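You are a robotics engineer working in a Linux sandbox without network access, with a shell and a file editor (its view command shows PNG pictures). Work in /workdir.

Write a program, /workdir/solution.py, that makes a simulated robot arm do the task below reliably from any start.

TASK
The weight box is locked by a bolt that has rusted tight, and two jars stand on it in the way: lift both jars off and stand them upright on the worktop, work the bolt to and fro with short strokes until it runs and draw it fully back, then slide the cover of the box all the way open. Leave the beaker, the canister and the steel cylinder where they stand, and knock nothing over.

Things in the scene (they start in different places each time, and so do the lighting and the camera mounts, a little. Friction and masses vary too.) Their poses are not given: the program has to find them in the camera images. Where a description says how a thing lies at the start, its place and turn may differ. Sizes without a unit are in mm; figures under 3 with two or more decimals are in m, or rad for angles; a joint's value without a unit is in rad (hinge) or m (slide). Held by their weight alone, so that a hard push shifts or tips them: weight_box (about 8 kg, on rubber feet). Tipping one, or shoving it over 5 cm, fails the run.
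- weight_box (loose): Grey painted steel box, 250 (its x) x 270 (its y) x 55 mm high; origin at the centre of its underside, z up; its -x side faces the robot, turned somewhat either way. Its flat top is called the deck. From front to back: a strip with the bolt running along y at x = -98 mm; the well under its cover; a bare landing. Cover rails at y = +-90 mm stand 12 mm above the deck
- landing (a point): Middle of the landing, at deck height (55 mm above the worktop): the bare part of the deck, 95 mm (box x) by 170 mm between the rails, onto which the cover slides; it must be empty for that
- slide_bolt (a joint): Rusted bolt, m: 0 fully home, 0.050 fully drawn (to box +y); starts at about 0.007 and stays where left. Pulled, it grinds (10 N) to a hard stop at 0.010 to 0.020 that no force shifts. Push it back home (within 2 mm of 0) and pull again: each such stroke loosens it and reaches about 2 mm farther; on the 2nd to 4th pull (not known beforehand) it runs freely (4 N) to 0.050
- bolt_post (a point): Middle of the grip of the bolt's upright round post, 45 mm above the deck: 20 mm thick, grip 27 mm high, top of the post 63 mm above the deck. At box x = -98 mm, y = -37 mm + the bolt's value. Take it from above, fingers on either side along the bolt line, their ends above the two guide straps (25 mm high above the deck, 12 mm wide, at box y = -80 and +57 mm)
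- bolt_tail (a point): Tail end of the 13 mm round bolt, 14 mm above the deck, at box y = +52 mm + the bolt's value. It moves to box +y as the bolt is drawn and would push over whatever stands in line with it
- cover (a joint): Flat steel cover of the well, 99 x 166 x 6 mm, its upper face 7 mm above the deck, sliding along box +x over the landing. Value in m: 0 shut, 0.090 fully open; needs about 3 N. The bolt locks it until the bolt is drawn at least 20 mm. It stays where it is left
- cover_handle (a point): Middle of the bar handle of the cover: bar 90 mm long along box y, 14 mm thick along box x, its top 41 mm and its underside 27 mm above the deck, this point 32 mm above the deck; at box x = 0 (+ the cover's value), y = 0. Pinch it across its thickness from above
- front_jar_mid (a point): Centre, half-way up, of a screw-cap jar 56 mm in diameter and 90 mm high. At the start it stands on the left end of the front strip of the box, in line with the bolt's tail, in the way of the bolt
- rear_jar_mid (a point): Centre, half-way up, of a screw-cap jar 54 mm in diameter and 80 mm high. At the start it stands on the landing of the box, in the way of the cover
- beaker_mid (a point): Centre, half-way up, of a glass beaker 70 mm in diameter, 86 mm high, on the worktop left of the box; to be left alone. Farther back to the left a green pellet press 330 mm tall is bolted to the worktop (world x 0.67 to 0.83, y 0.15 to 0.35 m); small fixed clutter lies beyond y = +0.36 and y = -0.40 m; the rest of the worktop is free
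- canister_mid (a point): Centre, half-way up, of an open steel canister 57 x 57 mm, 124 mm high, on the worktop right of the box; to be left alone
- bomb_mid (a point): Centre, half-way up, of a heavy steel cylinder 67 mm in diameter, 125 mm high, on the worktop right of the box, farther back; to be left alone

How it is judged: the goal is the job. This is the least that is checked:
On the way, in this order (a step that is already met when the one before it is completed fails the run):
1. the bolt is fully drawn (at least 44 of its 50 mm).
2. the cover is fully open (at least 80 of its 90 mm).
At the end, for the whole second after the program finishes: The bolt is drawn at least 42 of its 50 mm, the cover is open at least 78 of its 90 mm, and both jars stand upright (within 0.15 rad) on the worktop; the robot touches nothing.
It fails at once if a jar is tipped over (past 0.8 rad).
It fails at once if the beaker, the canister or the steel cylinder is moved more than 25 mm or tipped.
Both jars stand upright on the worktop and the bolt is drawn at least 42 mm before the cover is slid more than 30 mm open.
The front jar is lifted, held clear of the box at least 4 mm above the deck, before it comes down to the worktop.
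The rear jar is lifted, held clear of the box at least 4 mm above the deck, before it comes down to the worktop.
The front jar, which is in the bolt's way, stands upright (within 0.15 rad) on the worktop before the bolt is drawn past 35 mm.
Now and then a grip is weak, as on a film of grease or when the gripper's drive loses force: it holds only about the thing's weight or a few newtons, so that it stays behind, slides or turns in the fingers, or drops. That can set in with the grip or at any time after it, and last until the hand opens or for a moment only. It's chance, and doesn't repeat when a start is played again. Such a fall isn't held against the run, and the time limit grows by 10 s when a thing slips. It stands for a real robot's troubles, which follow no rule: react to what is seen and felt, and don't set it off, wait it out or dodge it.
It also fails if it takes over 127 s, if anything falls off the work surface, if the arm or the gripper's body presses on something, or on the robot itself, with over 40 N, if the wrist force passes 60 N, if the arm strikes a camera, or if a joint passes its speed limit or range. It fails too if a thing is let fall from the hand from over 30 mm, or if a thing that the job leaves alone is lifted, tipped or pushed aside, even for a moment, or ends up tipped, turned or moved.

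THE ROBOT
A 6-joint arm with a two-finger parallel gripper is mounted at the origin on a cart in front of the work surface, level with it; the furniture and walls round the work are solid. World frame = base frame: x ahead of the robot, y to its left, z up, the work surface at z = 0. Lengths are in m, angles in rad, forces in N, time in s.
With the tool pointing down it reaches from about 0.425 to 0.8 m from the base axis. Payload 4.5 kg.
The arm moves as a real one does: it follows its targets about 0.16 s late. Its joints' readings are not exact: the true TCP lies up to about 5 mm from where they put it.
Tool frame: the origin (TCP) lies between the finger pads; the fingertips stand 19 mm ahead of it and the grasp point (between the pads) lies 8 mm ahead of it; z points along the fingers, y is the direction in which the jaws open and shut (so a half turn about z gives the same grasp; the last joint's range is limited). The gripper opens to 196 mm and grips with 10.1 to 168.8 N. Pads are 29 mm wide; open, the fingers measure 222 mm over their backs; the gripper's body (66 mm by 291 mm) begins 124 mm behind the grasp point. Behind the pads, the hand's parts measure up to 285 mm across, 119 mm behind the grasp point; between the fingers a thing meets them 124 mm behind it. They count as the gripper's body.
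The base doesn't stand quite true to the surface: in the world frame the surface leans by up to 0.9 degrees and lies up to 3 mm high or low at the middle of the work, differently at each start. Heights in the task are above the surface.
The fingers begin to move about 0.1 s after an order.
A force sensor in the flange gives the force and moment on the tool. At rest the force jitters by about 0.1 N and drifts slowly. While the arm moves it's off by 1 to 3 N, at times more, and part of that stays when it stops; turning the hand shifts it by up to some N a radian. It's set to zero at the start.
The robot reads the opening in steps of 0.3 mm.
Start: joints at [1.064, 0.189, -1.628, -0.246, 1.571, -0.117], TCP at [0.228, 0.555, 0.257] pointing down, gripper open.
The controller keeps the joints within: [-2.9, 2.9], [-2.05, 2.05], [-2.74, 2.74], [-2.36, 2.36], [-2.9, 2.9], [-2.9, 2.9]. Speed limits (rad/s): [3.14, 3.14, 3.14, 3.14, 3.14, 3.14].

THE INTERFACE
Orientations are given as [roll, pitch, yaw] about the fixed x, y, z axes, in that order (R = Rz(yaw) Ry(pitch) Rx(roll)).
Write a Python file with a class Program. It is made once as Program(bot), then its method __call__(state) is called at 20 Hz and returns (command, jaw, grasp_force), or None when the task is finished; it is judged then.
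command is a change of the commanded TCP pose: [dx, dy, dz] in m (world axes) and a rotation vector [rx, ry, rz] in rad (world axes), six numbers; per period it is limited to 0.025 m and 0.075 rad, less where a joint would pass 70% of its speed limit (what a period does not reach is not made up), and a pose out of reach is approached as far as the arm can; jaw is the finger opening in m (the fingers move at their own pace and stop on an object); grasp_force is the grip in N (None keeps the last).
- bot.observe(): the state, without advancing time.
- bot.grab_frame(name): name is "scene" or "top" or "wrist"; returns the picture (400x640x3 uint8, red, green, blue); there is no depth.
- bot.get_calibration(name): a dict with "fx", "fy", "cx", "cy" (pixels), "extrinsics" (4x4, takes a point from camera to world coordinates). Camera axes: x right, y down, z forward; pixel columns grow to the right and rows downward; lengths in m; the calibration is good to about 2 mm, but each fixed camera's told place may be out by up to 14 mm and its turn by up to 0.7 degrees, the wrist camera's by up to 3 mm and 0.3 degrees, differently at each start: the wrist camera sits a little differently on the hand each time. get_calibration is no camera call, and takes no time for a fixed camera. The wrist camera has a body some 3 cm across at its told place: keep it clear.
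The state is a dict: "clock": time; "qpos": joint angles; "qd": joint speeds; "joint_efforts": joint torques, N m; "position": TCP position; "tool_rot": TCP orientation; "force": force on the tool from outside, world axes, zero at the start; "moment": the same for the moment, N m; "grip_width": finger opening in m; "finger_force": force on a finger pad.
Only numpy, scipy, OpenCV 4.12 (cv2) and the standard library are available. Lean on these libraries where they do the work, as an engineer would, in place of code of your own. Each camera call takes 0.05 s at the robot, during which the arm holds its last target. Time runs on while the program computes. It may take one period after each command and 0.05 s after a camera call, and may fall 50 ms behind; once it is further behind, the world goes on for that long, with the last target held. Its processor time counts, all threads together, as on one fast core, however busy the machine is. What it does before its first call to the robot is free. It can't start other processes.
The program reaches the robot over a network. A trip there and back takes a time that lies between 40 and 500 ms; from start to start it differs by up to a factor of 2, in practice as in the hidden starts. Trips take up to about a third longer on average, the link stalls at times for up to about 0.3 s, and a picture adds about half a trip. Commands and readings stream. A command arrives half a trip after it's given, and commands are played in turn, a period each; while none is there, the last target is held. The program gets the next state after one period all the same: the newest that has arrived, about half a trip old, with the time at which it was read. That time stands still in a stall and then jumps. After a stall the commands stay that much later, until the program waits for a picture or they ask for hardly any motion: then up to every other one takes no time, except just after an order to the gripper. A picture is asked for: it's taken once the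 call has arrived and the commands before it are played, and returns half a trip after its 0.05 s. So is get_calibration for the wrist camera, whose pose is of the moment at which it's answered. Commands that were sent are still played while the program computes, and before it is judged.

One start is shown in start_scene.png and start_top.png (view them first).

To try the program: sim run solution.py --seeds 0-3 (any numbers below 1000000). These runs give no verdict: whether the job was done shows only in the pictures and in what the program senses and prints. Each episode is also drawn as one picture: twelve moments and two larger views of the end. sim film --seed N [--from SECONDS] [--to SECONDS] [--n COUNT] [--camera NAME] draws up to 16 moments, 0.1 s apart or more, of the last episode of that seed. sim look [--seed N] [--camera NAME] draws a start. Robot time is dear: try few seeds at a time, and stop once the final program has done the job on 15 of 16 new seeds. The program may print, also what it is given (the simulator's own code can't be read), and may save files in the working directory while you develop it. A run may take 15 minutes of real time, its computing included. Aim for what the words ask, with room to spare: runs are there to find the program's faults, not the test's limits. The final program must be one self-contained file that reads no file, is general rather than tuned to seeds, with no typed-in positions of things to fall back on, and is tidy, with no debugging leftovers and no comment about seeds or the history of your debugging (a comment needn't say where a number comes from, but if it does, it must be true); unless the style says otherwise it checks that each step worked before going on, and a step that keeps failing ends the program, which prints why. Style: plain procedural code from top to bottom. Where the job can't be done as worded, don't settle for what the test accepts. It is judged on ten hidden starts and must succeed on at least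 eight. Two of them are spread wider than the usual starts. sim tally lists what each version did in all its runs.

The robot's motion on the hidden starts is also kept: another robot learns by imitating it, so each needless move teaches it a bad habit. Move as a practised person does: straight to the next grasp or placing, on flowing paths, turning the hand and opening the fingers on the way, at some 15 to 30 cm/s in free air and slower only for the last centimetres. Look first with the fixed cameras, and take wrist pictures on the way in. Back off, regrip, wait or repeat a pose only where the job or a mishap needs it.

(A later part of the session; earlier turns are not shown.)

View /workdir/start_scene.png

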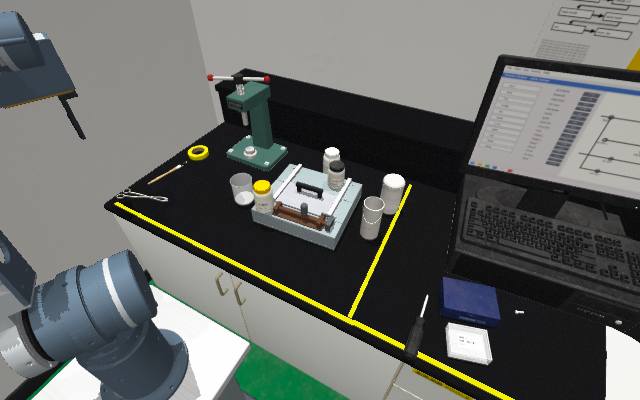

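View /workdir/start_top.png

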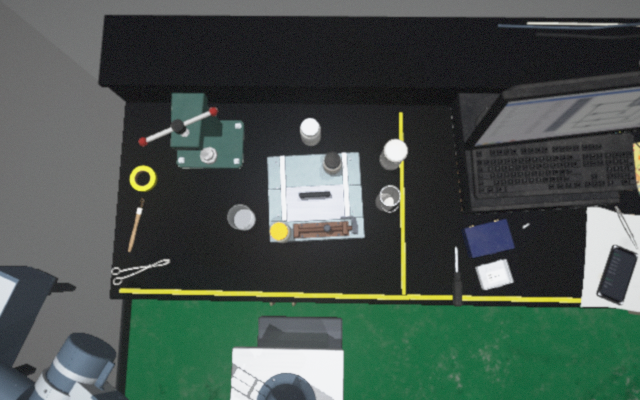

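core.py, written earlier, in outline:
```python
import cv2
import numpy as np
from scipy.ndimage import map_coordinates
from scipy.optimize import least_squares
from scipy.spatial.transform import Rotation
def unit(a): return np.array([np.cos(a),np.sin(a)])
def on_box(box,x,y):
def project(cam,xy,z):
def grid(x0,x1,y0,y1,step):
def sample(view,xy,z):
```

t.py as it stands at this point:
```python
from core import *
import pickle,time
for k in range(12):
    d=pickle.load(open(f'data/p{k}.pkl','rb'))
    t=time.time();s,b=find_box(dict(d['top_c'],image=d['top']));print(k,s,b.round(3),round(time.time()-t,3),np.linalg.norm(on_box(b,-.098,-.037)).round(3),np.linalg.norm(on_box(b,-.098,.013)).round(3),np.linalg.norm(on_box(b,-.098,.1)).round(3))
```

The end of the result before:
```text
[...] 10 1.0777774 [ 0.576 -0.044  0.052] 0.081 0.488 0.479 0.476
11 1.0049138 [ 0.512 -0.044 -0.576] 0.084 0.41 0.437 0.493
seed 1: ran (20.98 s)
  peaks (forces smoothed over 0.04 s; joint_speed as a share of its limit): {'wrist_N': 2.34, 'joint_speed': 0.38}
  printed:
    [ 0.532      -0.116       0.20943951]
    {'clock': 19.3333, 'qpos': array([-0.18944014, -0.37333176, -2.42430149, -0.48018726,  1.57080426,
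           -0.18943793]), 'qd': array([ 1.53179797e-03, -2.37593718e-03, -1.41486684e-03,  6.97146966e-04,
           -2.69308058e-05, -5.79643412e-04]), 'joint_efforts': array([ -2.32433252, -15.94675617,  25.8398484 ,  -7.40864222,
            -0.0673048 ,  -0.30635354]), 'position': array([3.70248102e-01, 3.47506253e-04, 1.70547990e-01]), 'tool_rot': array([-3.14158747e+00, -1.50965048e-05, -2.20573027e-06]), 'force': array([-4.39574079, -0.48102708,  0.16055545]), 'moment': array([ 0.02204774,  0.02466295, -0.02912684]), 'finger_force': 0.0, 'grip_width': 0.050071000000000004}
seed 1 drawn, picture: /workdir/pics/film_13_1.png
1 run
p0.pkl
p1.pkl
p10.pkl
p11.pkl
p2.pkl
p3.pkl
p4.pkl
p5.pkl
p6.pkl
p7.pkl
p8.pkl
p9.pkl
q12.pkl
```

```bash
cd /workdir; cat > t.py <<'E'
from core import *
import pickle
np.set_printoptions(precision=4,suppress=True,linewidth=170)
log,pics=pickle.load(open('data/q12.pkl','rb'))
for p in pics[1:]: print(p['st']['clock'],p['st']['position'],p['st']['tool_rot'],p['cmd'])
ims=[pics[i]['image'][:280,:,::-1] for i in (1,4,6,8,9,2)]
cv2.imwrite('a.png',cv2.resize(np.vstack([np.hstack(ims[i:i+2]) for i in (0,2,4)]),None,fx=1.5,fy=1.5,interpolation=cv2.INTER_CUBIC))
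for a,b in ((1,2),(2,3),(4,5),(6,7)):
    g=[pics[i]['image'][20:190,200:440].mean(-1) for i in (a,b)]
    print(cv2.phaseCorrelate(*g), project(pics[b],np.array([.5,-.08]),.055)-project(pics[a],np.array([.5,-.08]),.055))
for l in log[::3]: print(l['clock'],l['position'],l['cmd'],l['force'].round(1),round(l['grip_width'],4))
E
python3 t.py
```

View /workdir/a.png

View /workdir/pics/film_13_1.png

```text
4.2167 [ 0.4219 -0.067   0.201 ] [3.141  0.0003 1.7804] [ 0.4216 -0.0679  0.2     1.7802]
4.7833 [ 0.4218 -0.0675  0.2006] [3.1416 0.     1.7803] [ 0.4216 -0.0679  0.2     1.7802]
5.3583 [ 0.4218 -0.0676  0.2005] [-3.1416  0.      1.7802] [ 0.4216 -0.0679  0.2     1.7802]
7.125 [ 0.6112 -0.1296  0.2004] [3.1415 0.     1.7801] [ 0.6116 -0.1298  0.2     1.7802]
7.7 [ 0.6118 -0.1294  0.2006] [3.1416 0.     1.7803] [ 0.6116 -0.1298  0.2     1.7802]
10.1167 [ 0.4431 -0.1652  0.2005] [ 3.1416 -0.      0.2124] [ 0.4424 -0.1657  0.2     0.2094]
10.6917 [ 0.4426 -0.1654  0.2005] [-3.1416 -0.      0.2095] [ 0.4424 -0.1657  0.2     0.2094]
12.2083 [ 0.4426 -0.1654  0.1507] [ 3.1414 -0.0002  0.2095] [ 0.4424 -0.1657  0.15    0.2094]
14.9333 [ 0.5322 -0.1157  0.1705] [3.1416 0.     1.78  ] [ 0.532  -0.116   0.17    1.7802]
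((1.7306838552559611, -5.799265450231076), 0.8111878025980719) [ 0.2594 -0.242 ]
((-0.0035164755038863404, -0.0806879807492038), 0.9993482883918058) [ 0.0199 -0.0081]
((-4.597150258358909, -1.1116039301009266), 0.7459566055911212) [-0.3981  0.0784]
((-0.7199302431256456, -0.39775750785985053), 0.2649894009858013) [-0.2277 -0.2655]
0.0 [0.2278 0.5546 0.2569] [0.2279 0.5544 0.2569 1.1814] [0. 0. 0.] 0.1966
0.8917 [0.2278 0.5546 0.257 ] [0.2335 0.5454 0.2568 1.1965] [ 0.1 -0.1 -0.2] 0.1966
1.0417 [0.2278 0.5546 0.257 ] [0.2517 0.5164 0.2562 1.2456] [-0.1 -0.2 -0.1] 0.1966
1.1917 [0.2278 0.5546 0.257 ] [0.2754 0.4787 0.2555 1.3094] [-0.2 -0.2 -0.7] 0.1966
1.3417 [0.2296 0.5516 0.2572] [0.2992 0.4407 0.2547 1.3736] [-0.7  1.9  0.7] 0.1723
1.4917 [0.2405 0.5346 0.2569] [0.323  0.4027 0.254  1.4378] [-1.4  2.9  0.4] 0.1396
1.6417 [0.2609 0.5028 0.2565] [0.3468 0.3647 0.2532 1.502 ] [-1.5  3.6 -0.9] 0.1064
1.7917 [0.2843 0.4658 0.2559] [0.3706 0.3267 0.2525 1.5662] [-1.5  2.3  0.8] 0.0908
1.9417 [0.3081 0.428  0.2552] [0.3944 0.2887 0.2517 1.6304] [ 2.7  3.  -0.8] 0.0899
2.0917 [0.3319 0.3901 0.2544] [0.4183 0.2507 0.251  1.6946] [ 1.6  1.6 -0.5] 0.0899
2.2417 [0.3557 0.3521 0.2536] [0.4391 0.2128 0.2496 1.7518] [ 3.1  2.8 -1. ] 0.0899
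2.3917 [0.3794 0.3142 0.2529] [0.4464 0.1757 0.2452 1.7779] [1.7 2.5 1.3] 0.0899
2.5417 [0.4032 0.2763 0.2521] [0.4435 0.1391 0.2386 1.7802] [0.7 2.8 0.2] 0.0899
2.6917 [0.4261 0.2384 0.2513] [0.4397 0.1026 0.2318 1.7802] [1.9 1.4 1.4] 0.0899
2.8417 [0.4416 0.2006 0.2486] [0.4358 0.066  0.225  1.7802] [3.5 2.  0.5] 0.0899
2.9917 [0.445  0.1634 0.2434] [0.4319 0.0295 0.2182 1.7802] [ 1.   2.3 -0.2] 0.0899
3.1417 [0.4425 0.1267 0.2369] [ 0.428  -0.007   0.2114  1.7802] [1.5 2.5 0.5] 0.0899
3.2917 [0.4388 0.0902 0.2301] [ 0.4243 -0.0422  0.2048  1.7802] [ 2.4  3.8 -1. ] 0.0899
3.4417 [0.435  0.0537 0.2233] [ 0.422  -0.0639  0.2007  1.7802] [2.1 2.  2. ] 0.0899
3.5917 [0.4311 0.0173 0.2165] [ 0.4216 -0.0679  0.2     1.7802] [ 1.3  2.6 -1.8] 0.0899
5.4583 [ 0.4218 -0.0676  0.2005] [ 0.4255 -0.0692  0.2     1.7802] [ 1.5  2.6 -0.2] 0.0899
5.6083 [ 0.4218 -0.0676  0.2006] [ 0.4466 -0.0761  0.2     1.7802] [1.4 2.6 0.1] 0.0899
5.7583 [ 0.4218 -0.0676  0.2005] [ 0.481  -0.0872  0.2     1.7802] [ 1.3  2.8 -0.1] 0.0899
5.9083 [ 0.4224 -0.0678  0.1999] [ 0.5166 -0.0988  0.2     1.7802] [-0.3  3.5 -0.6] 0.0899
6.0583 [ 0.4334 -0.0714  0.2002] [ 0.5522 -0.1104  0.2     1.7802] [-0.2  2.3  1. ] 0.0899
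6.2083 [ 0.4596 -0.0802  0.2007] [ 0.5866 -0.1216  0.2     1.7802] [0.  3.3 0.8] 0.0899
6.3583 [ 0.4934 -0.0915  0.2008] [ 0.6077 -0.1285  0.2     1.7802] [ 0.7  3.1 -0.6] 0.0899
6.5083 [ 0.5293 -0.1033  0.2011] [ 0.6116 -0.1298  0.2     1.7802] [ 1.6  1.7 -0. ] 0.0899
7.8 [ 0.6118 -0.1294  0.2005] [ 0.6097 -0.1302  0.2     1.7626] [1.  2.1 0.4] 0.0899
7.95 [ 0.6118 -0.1294  0.2005] [ 0.5993 -0.1324  0.2     1.6661] [ 1.1  2.1 -0. ] 0.0899
8.1 [ 0.6118 -0.1294  0.2005] [ 0.5824 -0.136   0.2     1.5094] [1.1 2.  0.2] 0.0899
8.25 [ 0.6116 -0.1293  0.2004] [ 0.5649 -0.1397  0.2     1.3469] [1.6 1.9 0.2] 0.0762
8.4 [ 0.606  -0.13    0.1997] [ 0.5474 -0.1434  0.2     1.1844] [3.4 2.2 0.5] 0.0522
8.55 [ 0.5932 -0.1328  0.1998] [ 0.5299 -0.1471  0.2     1.0219] [ 1.6  2.6 -0.1] 0.0501
8.7 [ 0.5766 -0.1364  0.1999] [ 0.5124 -0.1508  0.2     0.8594] [ 1.5  1.  -1. ] 0.0501
8.85 [ 0.5592 -0.1401  0.2   ] [ 0.4949 -0.1546  0.2     0.6969] [ 1.3 -0.5  0.2] 0.0501
9.0 [ 0.5417 -0.1438  0.2   ] [ 0.4774 -0.1583  0.2     0.5344] [ 0.1 -0.6 -0.7] 0.0501
9.15 [ 0.5242 -0.1476  0.2001] [ 0.46  -0.162  0.2    0.373] [-0.2 -0.1  1. ] 0.0501
9.3 [ 0.5067 -0.1513  0.2001] [ 0.4466 -0.1648  0.2     0.2488] [-0.1  0.4  0.2] 0.0501
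9.45 [ 0.4892 -0.1551  0.2002] [ 0.4425 -0.1657  0.2     0.2105] [-2.4  0.4 -0.2] 0.0501
10.7417 [ 0.4426 -0.1654  0.2005] [ 0.4424 -0.1657  0.1989  0.2094] [-3.1 -0.5  0.2] 0.0501
10.8917 [ 0.4426 -0.1654  0.2006] [ 0.4424 -0.1657  0.1867  0.2094] [-3.4 -0.4  0. ] 0.0501
11.0417 [ 0.4426 -0.1654  0.2005] [ 0.4424 -0.1657  0.1633  0.2094] [-3.4 -0.7 -0. ] 0.0501
11.1917 [ 0.4424 -0.1653  0.2003] [ 0.4424 -0.1657  0.1511  0.2094] [-3.5 -0.3  0.5] 0.0501
11.3417 [ 0.4428 -0.1655  0.1959] [ 0.4424 -0.1657  0.15    0.2094] [-4.   0.5  2.3] 0.0501
11.4917 [ 0.4428 -0.1655  0.1785] [ 0.4424 -0.1657  0.15    0.2094] [-3.7 -0.9 -0.1] 0.0501
11.6417 [ 0.4423 -0.1652  0.1596] [ 0.4424 -0.1657  0.15    0.2105] [-4.1 -1.3 -1.1] 0.0501
12.3583 [ 0.4426 -0.1654  0.1506] [ 0.4446 -0.1645  0.1505  0.2488] [-3.8 -0.5  0.4] 0.0501
12.5083 [ 0.4426 -0.1654  0.1506] [ 0.4517 -0.1605  0.1521  0.373 ] [-3.9 -0.7  0.5] 0.0501
12.6583 [ 0.4426 -0.1654  0.1506] [ 0.4609 -0.1554  0.1541  0.5344] [-4.2 -0.7  0.5] 0.0501
12.8083 [ 0.4428 -0.1651  0.1502] [ 0.4702 -0.1503  0.1562  0.6969] [-4.7 -0.6 -0.1] 0.0501
12.9583 [ 0.4472 -0.163   0.1514] [ 0.4795 -0.1451  0.1583  0.8594] [-3.8 -0.4  1. ] 0.0501
13.1083 [ 0.455  -0.1587  0.1531] [ 0.4887 -0.14    0.1603  1.0219] [-3.5  0.5  0.7] 0.0501
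13.2583 [ 0.4641 -0.1537  0.1552] [ 0.498  -0.1349  0.1624  1.1844] [-1.7  0.1 -0.6] 0.0501
13.4083 [ 0.4733 -0.1486  0.1572] [ 0.5073 -0.1297  0.1645  1.3469] [-2.1 -1.5 -0.9] 0.0501
13.5583 [ 0.4826 -0.1435  0.1593] [ 0.5165 -0.1246  0.1666  1.5094] [-1.5 -1.2  1. ] 0.0501
13.7083 [ 0.4919 -0.1384  0.1613] [ 0.5255 -0.1196  0.1685  1.6661] [-1.1 -0.4 -0.7] 0.0501
13.8583 [ 0.5011 -0.1332  0.1634] [ 0.531  -0.1166  0.1698  1.7626] [ 0.5  0.2 -1.5] 0.0501
14.0083 [ 0.5104 -0.1281  0.1655] [ 0.532  -0.116   0.17    1.7802] [ 0.9 -0.3 -0.2] 0.0501
14.1583 [ 0.5196 -0.123   0.1675] [ 0.532  -0.116   0.17    1.7802] [1.6 1.9 1.5] 0.0501
14.3083 [ 0.5273 -0.1188  0.1692] [ 0.532  -0.116   0.17    1.7802] [1.6 1.7 0.1] 0.0501
15.0333 [ 0.5322 -0.1157  0.1705] [ 0.5319 -0.1159  0.1731  1.7792] [1.3 2.1 0.1] 0.0501
15.1833 [ 0.5322 -0.1156  0.1705] [ 0.5295 -0.1134  0.1838  1.741 ] [ 1.2  2.1 -0.2] 0.0501
15.3333 [ 0.5322 -0.1157  0.1705] [ 0.5218 -0.1054  0.1898  1.6174] [ 1.2  2.1 -0.2] 0.0501
15.4833 [ 0.532  -0.1156  0.1707] [ 0.5116 -0.0949  0.19    1.4566] [ 1.5  1.7 -0.9] 0.0501
15.6333 [ 0.5311 -0.1147  0.177 ] [ 0.5015 -0.0844  0.19    1.2947] [ 1.4  1.3 -1.2] 0.0501
15.7833 [ 0.5273 -0.1102  0.1869] [ 0.4913 -0.0738  0.19    1.1329] [ 2.2  1.3 -0.6] 0.0501
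15.9333 [ 0.5191 -0.1014  0.1907] [ 0.4811 -0.0633  0.19    0.971 ] [1.8 1.3 1. ] 0.0501
16.0833 [ 0.509  -0.0911  0.1911] [ 0.4709 -0.0527  0.19    0.8092] [ 0.3 -1.  -1.1] 0.0501
16.2333 [ 0.4987 -0.0805  0.1911] [ 0.4607 -0.0422  0.19    0.6474] [ 0.1  1.  -0.4] 0.0501
16.3833 [ 0.4886 -0.0699  0.1912] [ 0.4505 -0.0316  0.19    0.4855] [ 0.4 -0.1  0.2] 0.0501
16.5333 [ 0.4786 -0.0594  0.1913] [ 0.4404 -0.0211  0.19    0.3237] [-1.5 -0.5 -0.7] 0.0501
16.6833 [ 0.4684 -0.0489  0.1913] [ 0.4302 -0.0106  0.19    0.1629] [-0.9 -1.   1. ] 0.0501
16.8333 [ 0.4582 -0.0383  0.1913] [ 0.4213 -0.0026  0.1888  0.0392] [-1.3 -0.2 -1.5] 0.0501
16.9833 [ 0.4481 -0.0277  0.1914] [ 0.415  -0.0001  0.185   0.001 ] [-3.5 -1.2  1.6] 0.0501
17.1333 [ 0.4379 -0.0172  0.1914] [ 0.41 -0.    0.18  0.  ] [-3.8  0.1 -0. ] 0.0501
17.2833 [ 0.4282 -0.0076  0.191 ] [ 0.405 -0.     0.175  0.   ] [-3.6 -0.9 -0.2] 0.0501
17.4333 [ 0.4199 -0.0017  0.1885] [ 0.4002 -0.      0.1712  0.    ] [-5.  -0.  -0.1] 0.0501
17.5833 [0.4139 0.     0.1841] [ 0.3957 -0.      0.17    0.    ] [-4.3  0.   0.2] 0.0501
17.7333 [0.4086 0.0007 0.1789] [ 0.3914 -0.      0.17    0.    ] [-4.1  0.7  0.3] 0.0501
17.8833 [0.4035 0.0006 0.1742] [ 0.3871 -0.      0.17    0.    ] [-3.7  0.1  0.7] 0.0501
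18.0333 [0.3988 0.0005 0.1714] [ 0.3829 -0.      0.17    0.    ] [-4.5  0.2 -0. ] 0.0501
18.1833 [0.3948 0.0003 0.1711] [ 0.3786 -0.      0.17    0.    ] [-4.1 -0.1  0.7] 0.0501
18.3333 [0.3903 0.0003 0.1708] [ 0.3743 -0.      0.17    0.    ] [-3.7 -0.2 -0.1] 0.0501
18.4833 [0.3859 0.0003 0.1707] [ 0.371 -0.     0.17   0.   ] [-4.8 -0.2  0.3] 0.0501
18.6333 [0.3816 0.0003 0.1706] [ 0.37 -0.    0.17  0.  ] [-4.1 -0.1 -0.1] 0.0501
18.7833 [0.3773 0.0003 0.1706] [ 0.37 -0.    0.17  0.  ] [-4.9  0.2  0.2] 0.0501
18.9333 [0.3733 0.0003 0.1706] [ 0.37 -0.    0.17  0.  ] [-4.4 -0.6  0.4] 0.0501
19.0833 [0.371  0.0003 0.1706] [ 0.37 -0.    0.17  0.  ] [-4.4 -0.5 -0. ] 0.0501
19.2333 [0.3703 0.0003 0.1706] [ 0.37 -0.    0.17  0.  ] [-4.2 -0.6 -0.2] 0.0501
```

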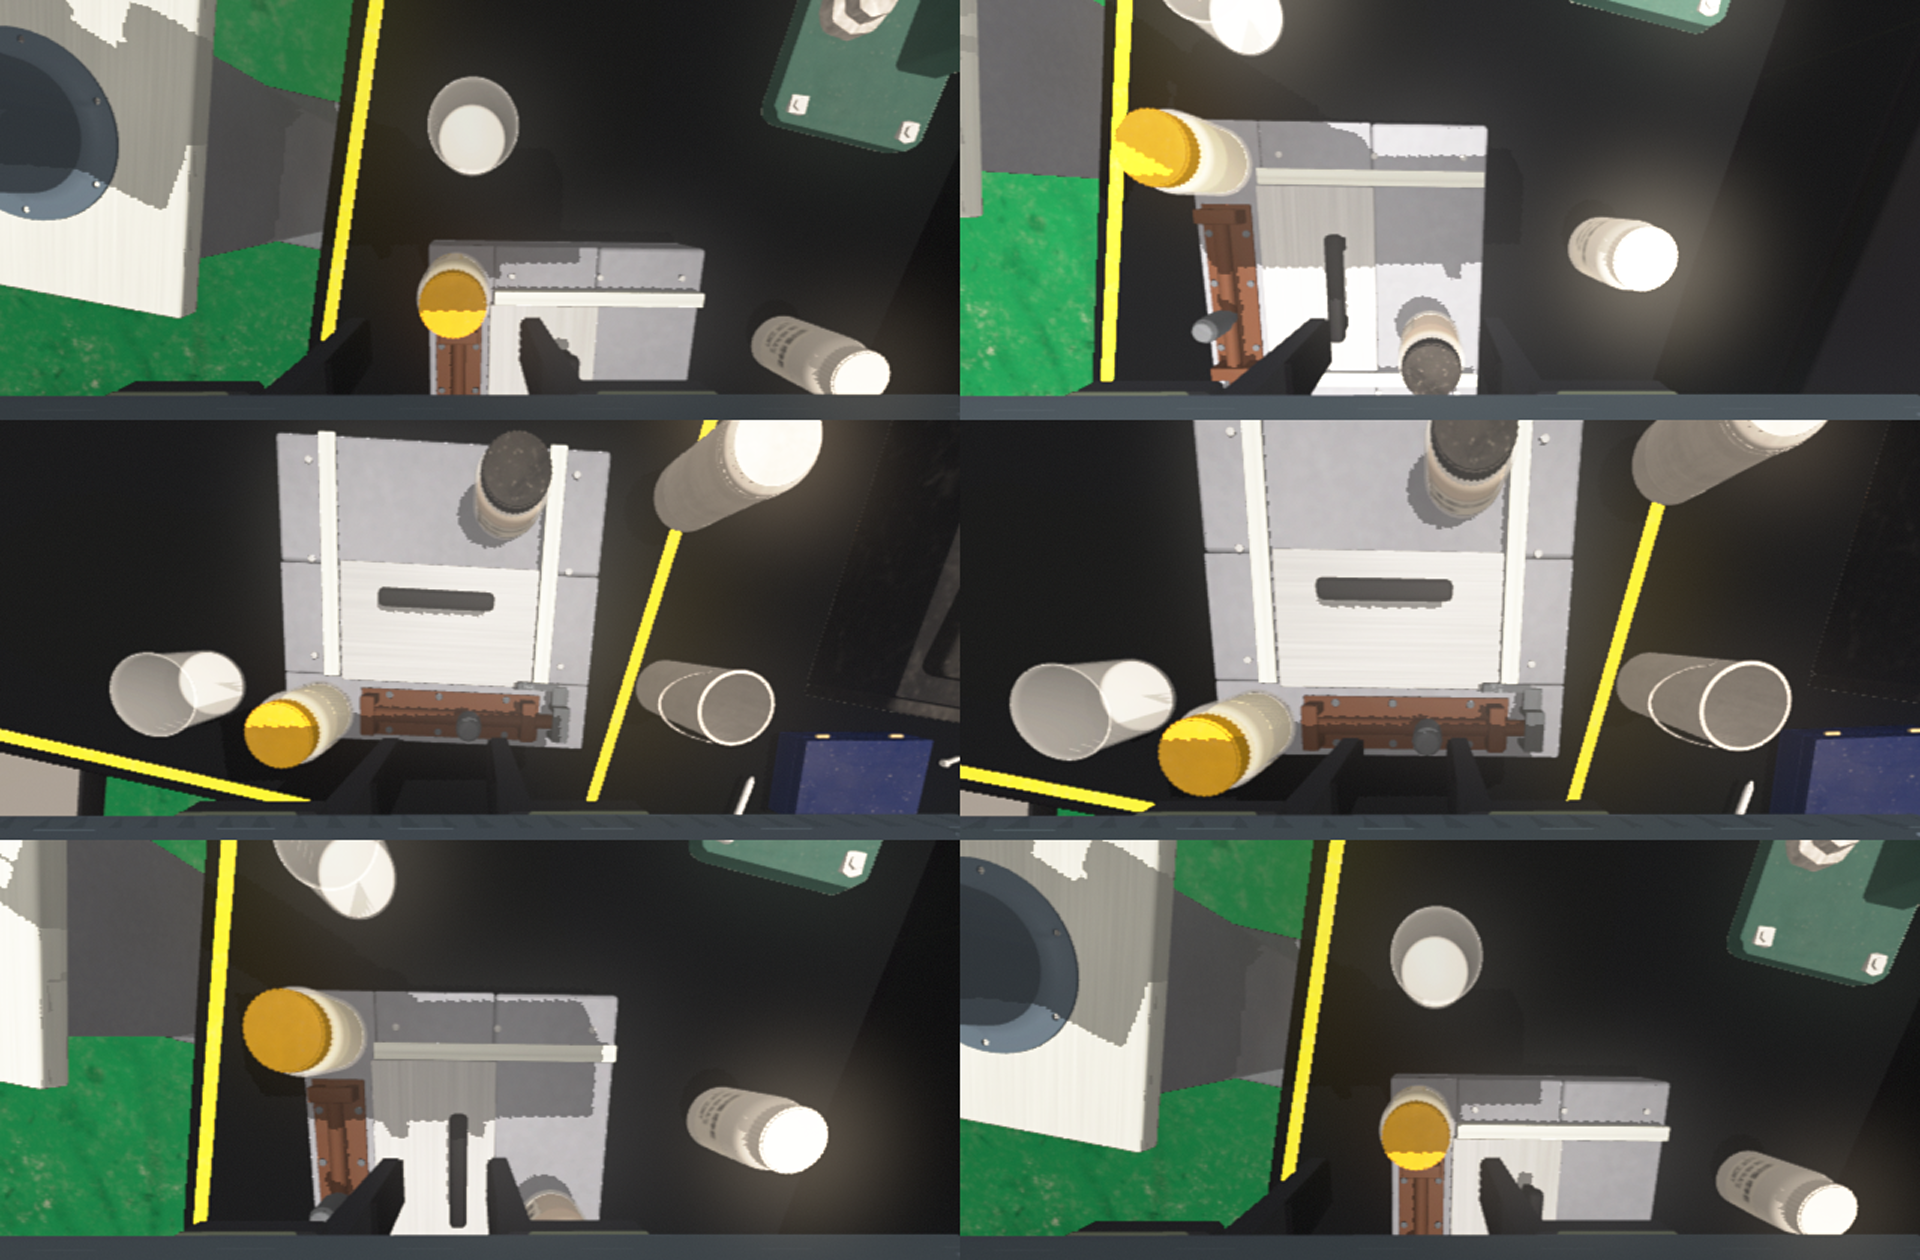

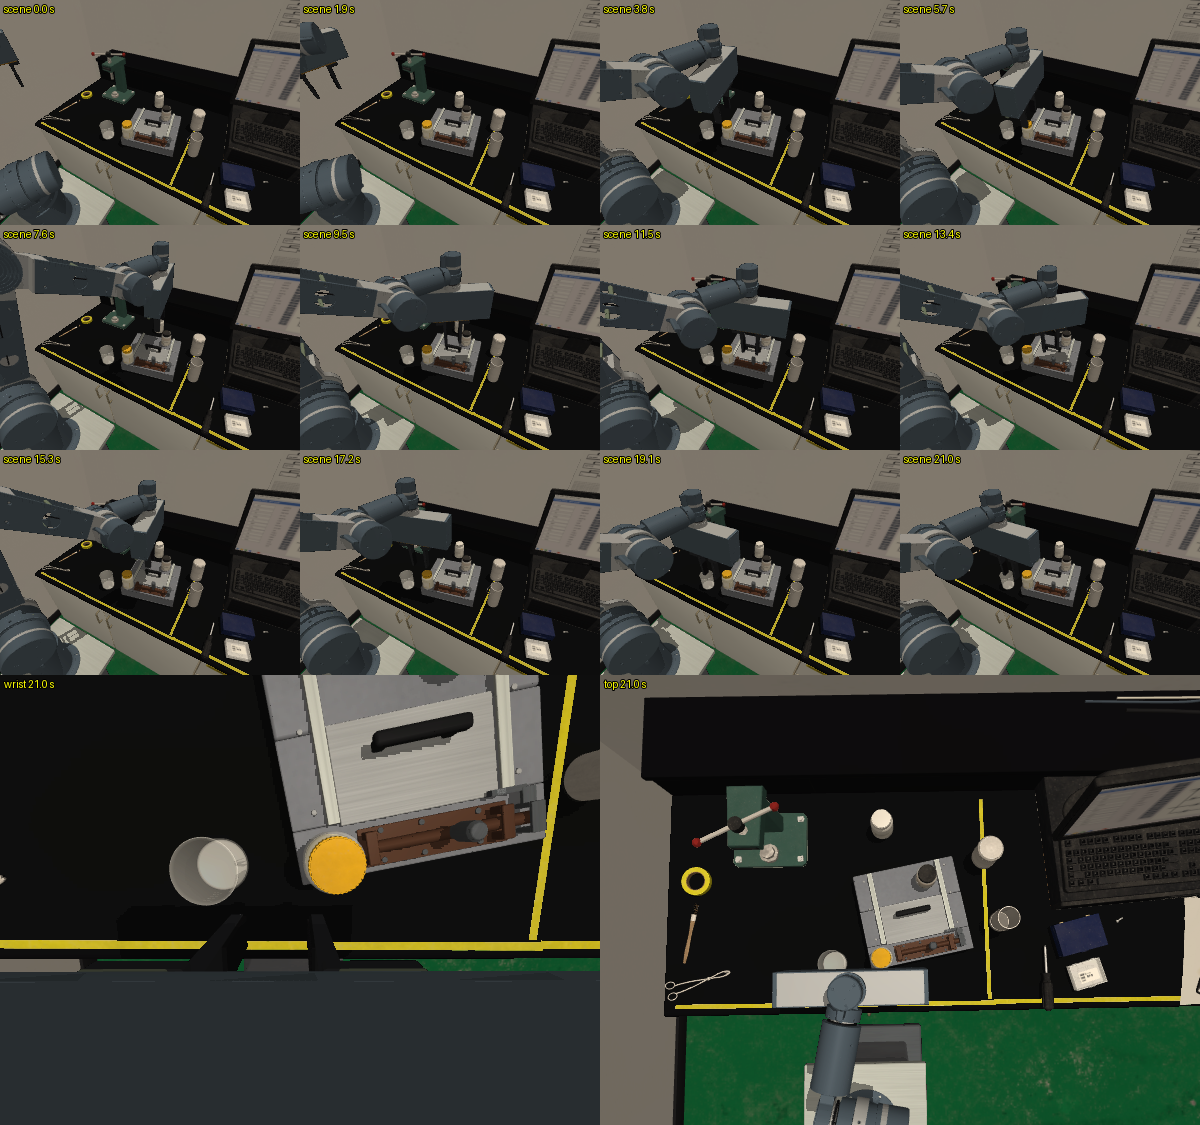

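```bash
cd /workdir; cat >> core.py <<'E'
def back_project(view,uv,z):
    T=view['extrinsics']
    ray=np.concatenate([(uv-[view['cx'],view['cy']])/[view['fx'],view['fy']],np.ones_like(uv[...,:1])],-1)@T[:3,:3].T
    return T[:2,3]+ray[...,:2]*(z-T[2,3])/ray[...,2:]
def fit_box(view,box,deck,free_z=True):
    t=np.linspace(-0.92,0.92,30)
    normals=np.repeat([[1,0],[-1,0],[0,1],[0,-1]],len(t),0)
    rim=(normals+np.tile(t,4)[:,None]*normals[:,::-1])*HALF
    guess=np.r_[box,deck]
    for reach in (0.024,0.006):
        s=np.arange(-reach,reach,0.0005)
        local=rim[:,None]+s[:,None]*normals[:,None]
        xy=on_box(guess,local[...,0],local[...,1])
        grey=sample(view,xy,guess[3]).mean(-1)
        fall=-cv2.Sobel(cv2.GaussianBlur(grey,(0,0),2,sigmaY=0.01),-1,1,0,ksize=1)
        beyond=np.roll(grey,-6,1)
        k=(fall*(beyond<100)).argmax(1);i=np.arange(len(k))
        uv=project(view,xy[i,k],guess[3])
        eye=view['extrinsics'][:2,3]-guess[:2]
        eye=np.array([eye@unit(guess[2]),eye@unit(guess[2]+np.pi/2)])
        ok=(fall[i,k]>8)&(uv>3).all(1)&(uv<[636,view.get('rows',400)-4]).all(1)&(((eye-rim)*normals).sum(1)<0.01)
        def res(p):
            d=back_project(view,uv[ok],p[3])-p[:2]
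            q=np.stack([d@unit(p[2]),d@unit(p[2]+np.pi/2)],1)
            return np.r_[((q-rim[ok])*normals[ok]).sum(1),(p[3]-deck)*(0.1 if free_z else 10)]
        f=least_squares(res,guess,loss='soft_l1' if reach>0.01 else 'cauchy',f_scale=0.001,x_scale=[1,1,8,3])
        guess=f.x
    return guess,[(abs(f.fun[:-1])<0.0015)[(np.arange(120)//30==j)[ok]].sum() for j in range(4)],np.median(abs(f.fun))
def find_cap(view,yellow,centre,z,reach,R):
    step=0.001;m=reach+R+0.004
    xy=grid(-m,m,-m,m,step)+centre
    rgb=cv2.GaussianBlur(sample(view,xy,z),(0,0),1)+20
    f=2*np.log(rgb[...,2]/rgb[...,:2].mean(-1)) if yellow else np.log(rgb.mean(-1))
    g=np.stack(np.gradient(f),-1); g/=np.hypot(np.linalg.norm(g,axis=-1,keepdims=True),0.06)
    n=int(R/step)+4
    k=grid(-n,n+1,-n,n+1,1.0);rad=np.linalg.norm(k,axis=-1,keepdims=True)
    w=np.exp(-0.5*((rad-R/step)/1.0)**2)
    s=cv2.matchTemplate(np.float32(g),np.float32(w/w.sum()*k/np.maximum(rad,1)),cv2.TM_CCORR)
    i,j=np.unravel_index(s.argmax(),s.shape)
    return xy[i+n,j+n],s[i,j]
E
cat > t.py <<'E'
from core import *
import pickle,time
np.set_printoptions(precision=4,suppress=True,linewidth=170,legacy='1.25')
def loc(b,p): d=p-b[:2]; return np.array([d@unit(b[2]),d@unit(b[2]+np.pi/2)])
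for k in range(12):
    d=pickle.load(open(f'data/p{k}.pkl','rb'));v=dict(d['top_c'],image=d['top'])
    s,b=find_box(v);t=time.time();b2,n,e=fit_box(v,b,DECK,False);t=time.time()-t
    f,sf=find_cap(v,True,on_box(b2,-.098,.1),.138,.03,.023);r,sr=find_cap(v,False,on_box(b2,.075,0),.128,.07,.022)
    print(b2,n,round(e,4),round(t,3),loc(b2,f),round(sf,2),loc(b2,r),round(sr,2))
log,pics=pickle.load(open('data/q12.pkl','rb'))
s,b=find_box(pics[0])
print(fit_box(pics[0],b,DECK,False))
for p in pics[1:]:
    p['rows']=255;b2,n,e=fit_box(p,b,DECK);print(b2,n,e)
    for y,c,h in ((True,(-.098,.1),.09),(False,(.075,-.04),.08)):
        o=[(*find_cap(p,y,on_box(b2,*c),b2[3]+h-.007,.03,R),R) for R in np.arange(.019,.028,.001)]
        o=max(o,key=lambda a:a[1]);print('    ',o,loc(b2,o[0]))
p=pics[4]
# side view of the front jar
b2,_,_=fit_box(p,b,DECK)
cv2.imwrite('a.png',np.hstack([cv2.resize(pics[8]['image'][150:270,120:260,::-1],None,fx=6,fy=6,interpolation=cv2.INTER_CUBIC),cv2.resize(pics[6]['image'][0:120,270:410,::-1],None,fx=6,fy=6,interpolation=cv2.INTER_CUBIC)]))
E
python3 t.py
```

View /workdir/a.png

```text
[ 0.5211 -0.099  -0.4076  0.0645] [30, 30, 26, 29] 0.0003 0.032 [-0.0946  0.1047] 0.96 [0.0804 0.0481] 0.86
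[ 0.5716 -0.0345  0.0101  0.055 ] [29, 0, 27, 24] 0.0005 0.015 [-0.102  0.104] 0.95 [ 0.0816 -0.0431] 0.82
[ 0.5319 -0.1141  0.1958  0.055 ] [30, 28, 29, 27] 0.0005 0.016 [-0.0986  0.1022] 0.97 [ 0.0798 -0.0529] 0.86
[ 0.5969 -0.0313  0.0258  0.055 ] [29, 0, 12, 25] 0.0009 0.018 [-0.0969  0.105 ] 0.93 [0.0724 0.0161] 0.83
[ 0.5496 -0.1511 -0.2235  0.055 ] [29, 0, 27, 28] 0.0005 0.019 [-0.0924  0.1023] 0.97 [0.0853 0.0044] 0.7
[ 0.5362 -0.0966 -0.1804  0.055 ] [28, 30, 21, 27] 0.0005 0.013 [-0.0922  0.1072] 0.95 [ 0.0828 -0.0037] 0.82
[ 0.5604 -0.0628 -0.4062  0.055 ] [30, 0, 21, 30] 0.0005 0.015 [-0.0993  0.1005] 0.94 [0.0695 0.0532] 0.85
[ 0.593  -0.091   0.1762  0.055 ] [26, 0, 25, 26] 0.0006 0.012 [-0.0943  0.1034] 0.97 [ 0.0841 -0.0402] 0.64
[ 0.5618 -0.036  -0.3606  0.055 ] [30, 27, 23, 30] 0.0007 0.02 [-0.1016  0.104 ] 0.94 [ 0.0834 -0.0054] 0.85
[ 0.5404 -0.0896  0.1078  0.055 ] [30, 30, 29, 30] 0.0005 0.008 [-0.0963  0.0968] 0.97 [0.0772 0.048 ] 0.81
[ 0.5742 -0.0459  0.0411  0.055 ] [29, 0, 24, 30] 0.0006 0.008 [-0.0938  0.1058] 0.96 [ 0.0742 -0.019 ] 0.85
[ 0.5117 -0.0451 -0.5535  0.055 ] [30, 26, 24, 30] 0.0004 0.008 [-0.0991  0.1075] 0.92 [0.086  0.0127] 0.8
(array([ 0.5319, -0.114 ,  0.1962,  0.055 ]), [29, 28, 28, 30], 0.0004993120727395661)
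[ 0.5322 -0.117   0.1935  0.0444] [13, 9, 0, 0] 0.00017372676632502332
     (array([ 0.4208, -0.0607]), 0.9580568, 0.025000000000000005) [-0.0985  0.0767]
     (array([ 0.5855, -0.1118]), 0.14139843, 0.023000000000000003) [ 0.0533 -0.0052]
[ 0.5315 -0.1022  0.1958  0.0467] [14, 9, 0, 0] 0.0002597520100147063
     (array([ 0.4219, -0.0532]), 0.9544709, 0.025000000000000005) [-0.098   0.0694]
     (array([ 0.5938, -0.1049]), 0.15512846, 0.019) [ 0.0606 -0.0147]
[ 0.5319 -0.1039  0.1957  0.0466] [13, 9, 0, 0] 0.00024147139531567607
     (array([ 0.4213, -0.0539]), 0.96537286, 0.025000000000000005) [-0.0987  0.0706]
     (array([ 0.5932, -0.1055]), 0.15806748, 0.019) [ 0.0599 -0.0135]
[ 0.5433 -0.1343  0.1911  0.0517] [25, 15, 29, 0] 0.00017041729628480828
     (array([ 0.4241, -0.0528]), 0.7831461, 0.026000000000000006) [-0.1015  0.1027]
     (array([ 0.6336, -0.1684]), 0.69062245, 0.023000000000000003) [ 0.0821 -0.0505]
[ 0.5373 -0.133   0.1917  0.0518] [26, 15, 29, 0] 0.00022944156837259588
     (array([ 0.418 , -0.0515]), 0.771113, 0.026000000000000006) [-0.1015  0.1027]
     (array([ 0.6275, -0.167 ]), 0.7617239, 0.023000000000000003) [ 0.0821 -0.0505]
[ 0.5336 -0.1308  0.1675  0.048 ] [19, 22, 23, 30] 0.0005608430751244259
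     (array([ 0.4173, -0.0436]), 0.94923973, 0.026000000000000006) [-0.1001  0.1054]
     (array([ 0.6212, -0.1708]), 0.5678392, 0.023000000000000003) [ 0.0797 -0.054 ]
[ 0.536  -0.1274  0.198   0.0478] [21, 25, 17, 30] 0.0004639021738793714
     (array([ 0.4172, -0.0436]), 0.94260275, 0.026000000000000006) [-0.1     0.1055]
     (array([ 0.6254, -0.1648]), 0.55516165, 0.023000000000000003) [ 0.0803 -0.0543]
[ 0.5362 -0.1272  0.2012  0.0489] [0, 20, 16, 29] 0.0004161666647995721
     (array([ 0.4172, -0.0438]), 0.9331355, 0.027000000000000007) [-0.0999  0.1055]
     (array([ 0.6247, -0.1644]), 0.50355154, 0.023000000000000003) [ 0.0793 -0.0541]
[ 0.5369 -0.1325  0.1918  0.0493] [20, 14, 30, 0] 4.033823093677058e-05
     (array([ 0.4176, -0.052 ]), 0.93948436, 0.026000000000000006) [-0.1017  0.1017]
     (array([ 0.6002, -0.1305]), 0.37441394, 0.021) [ 0.0625 -0.0101]
```

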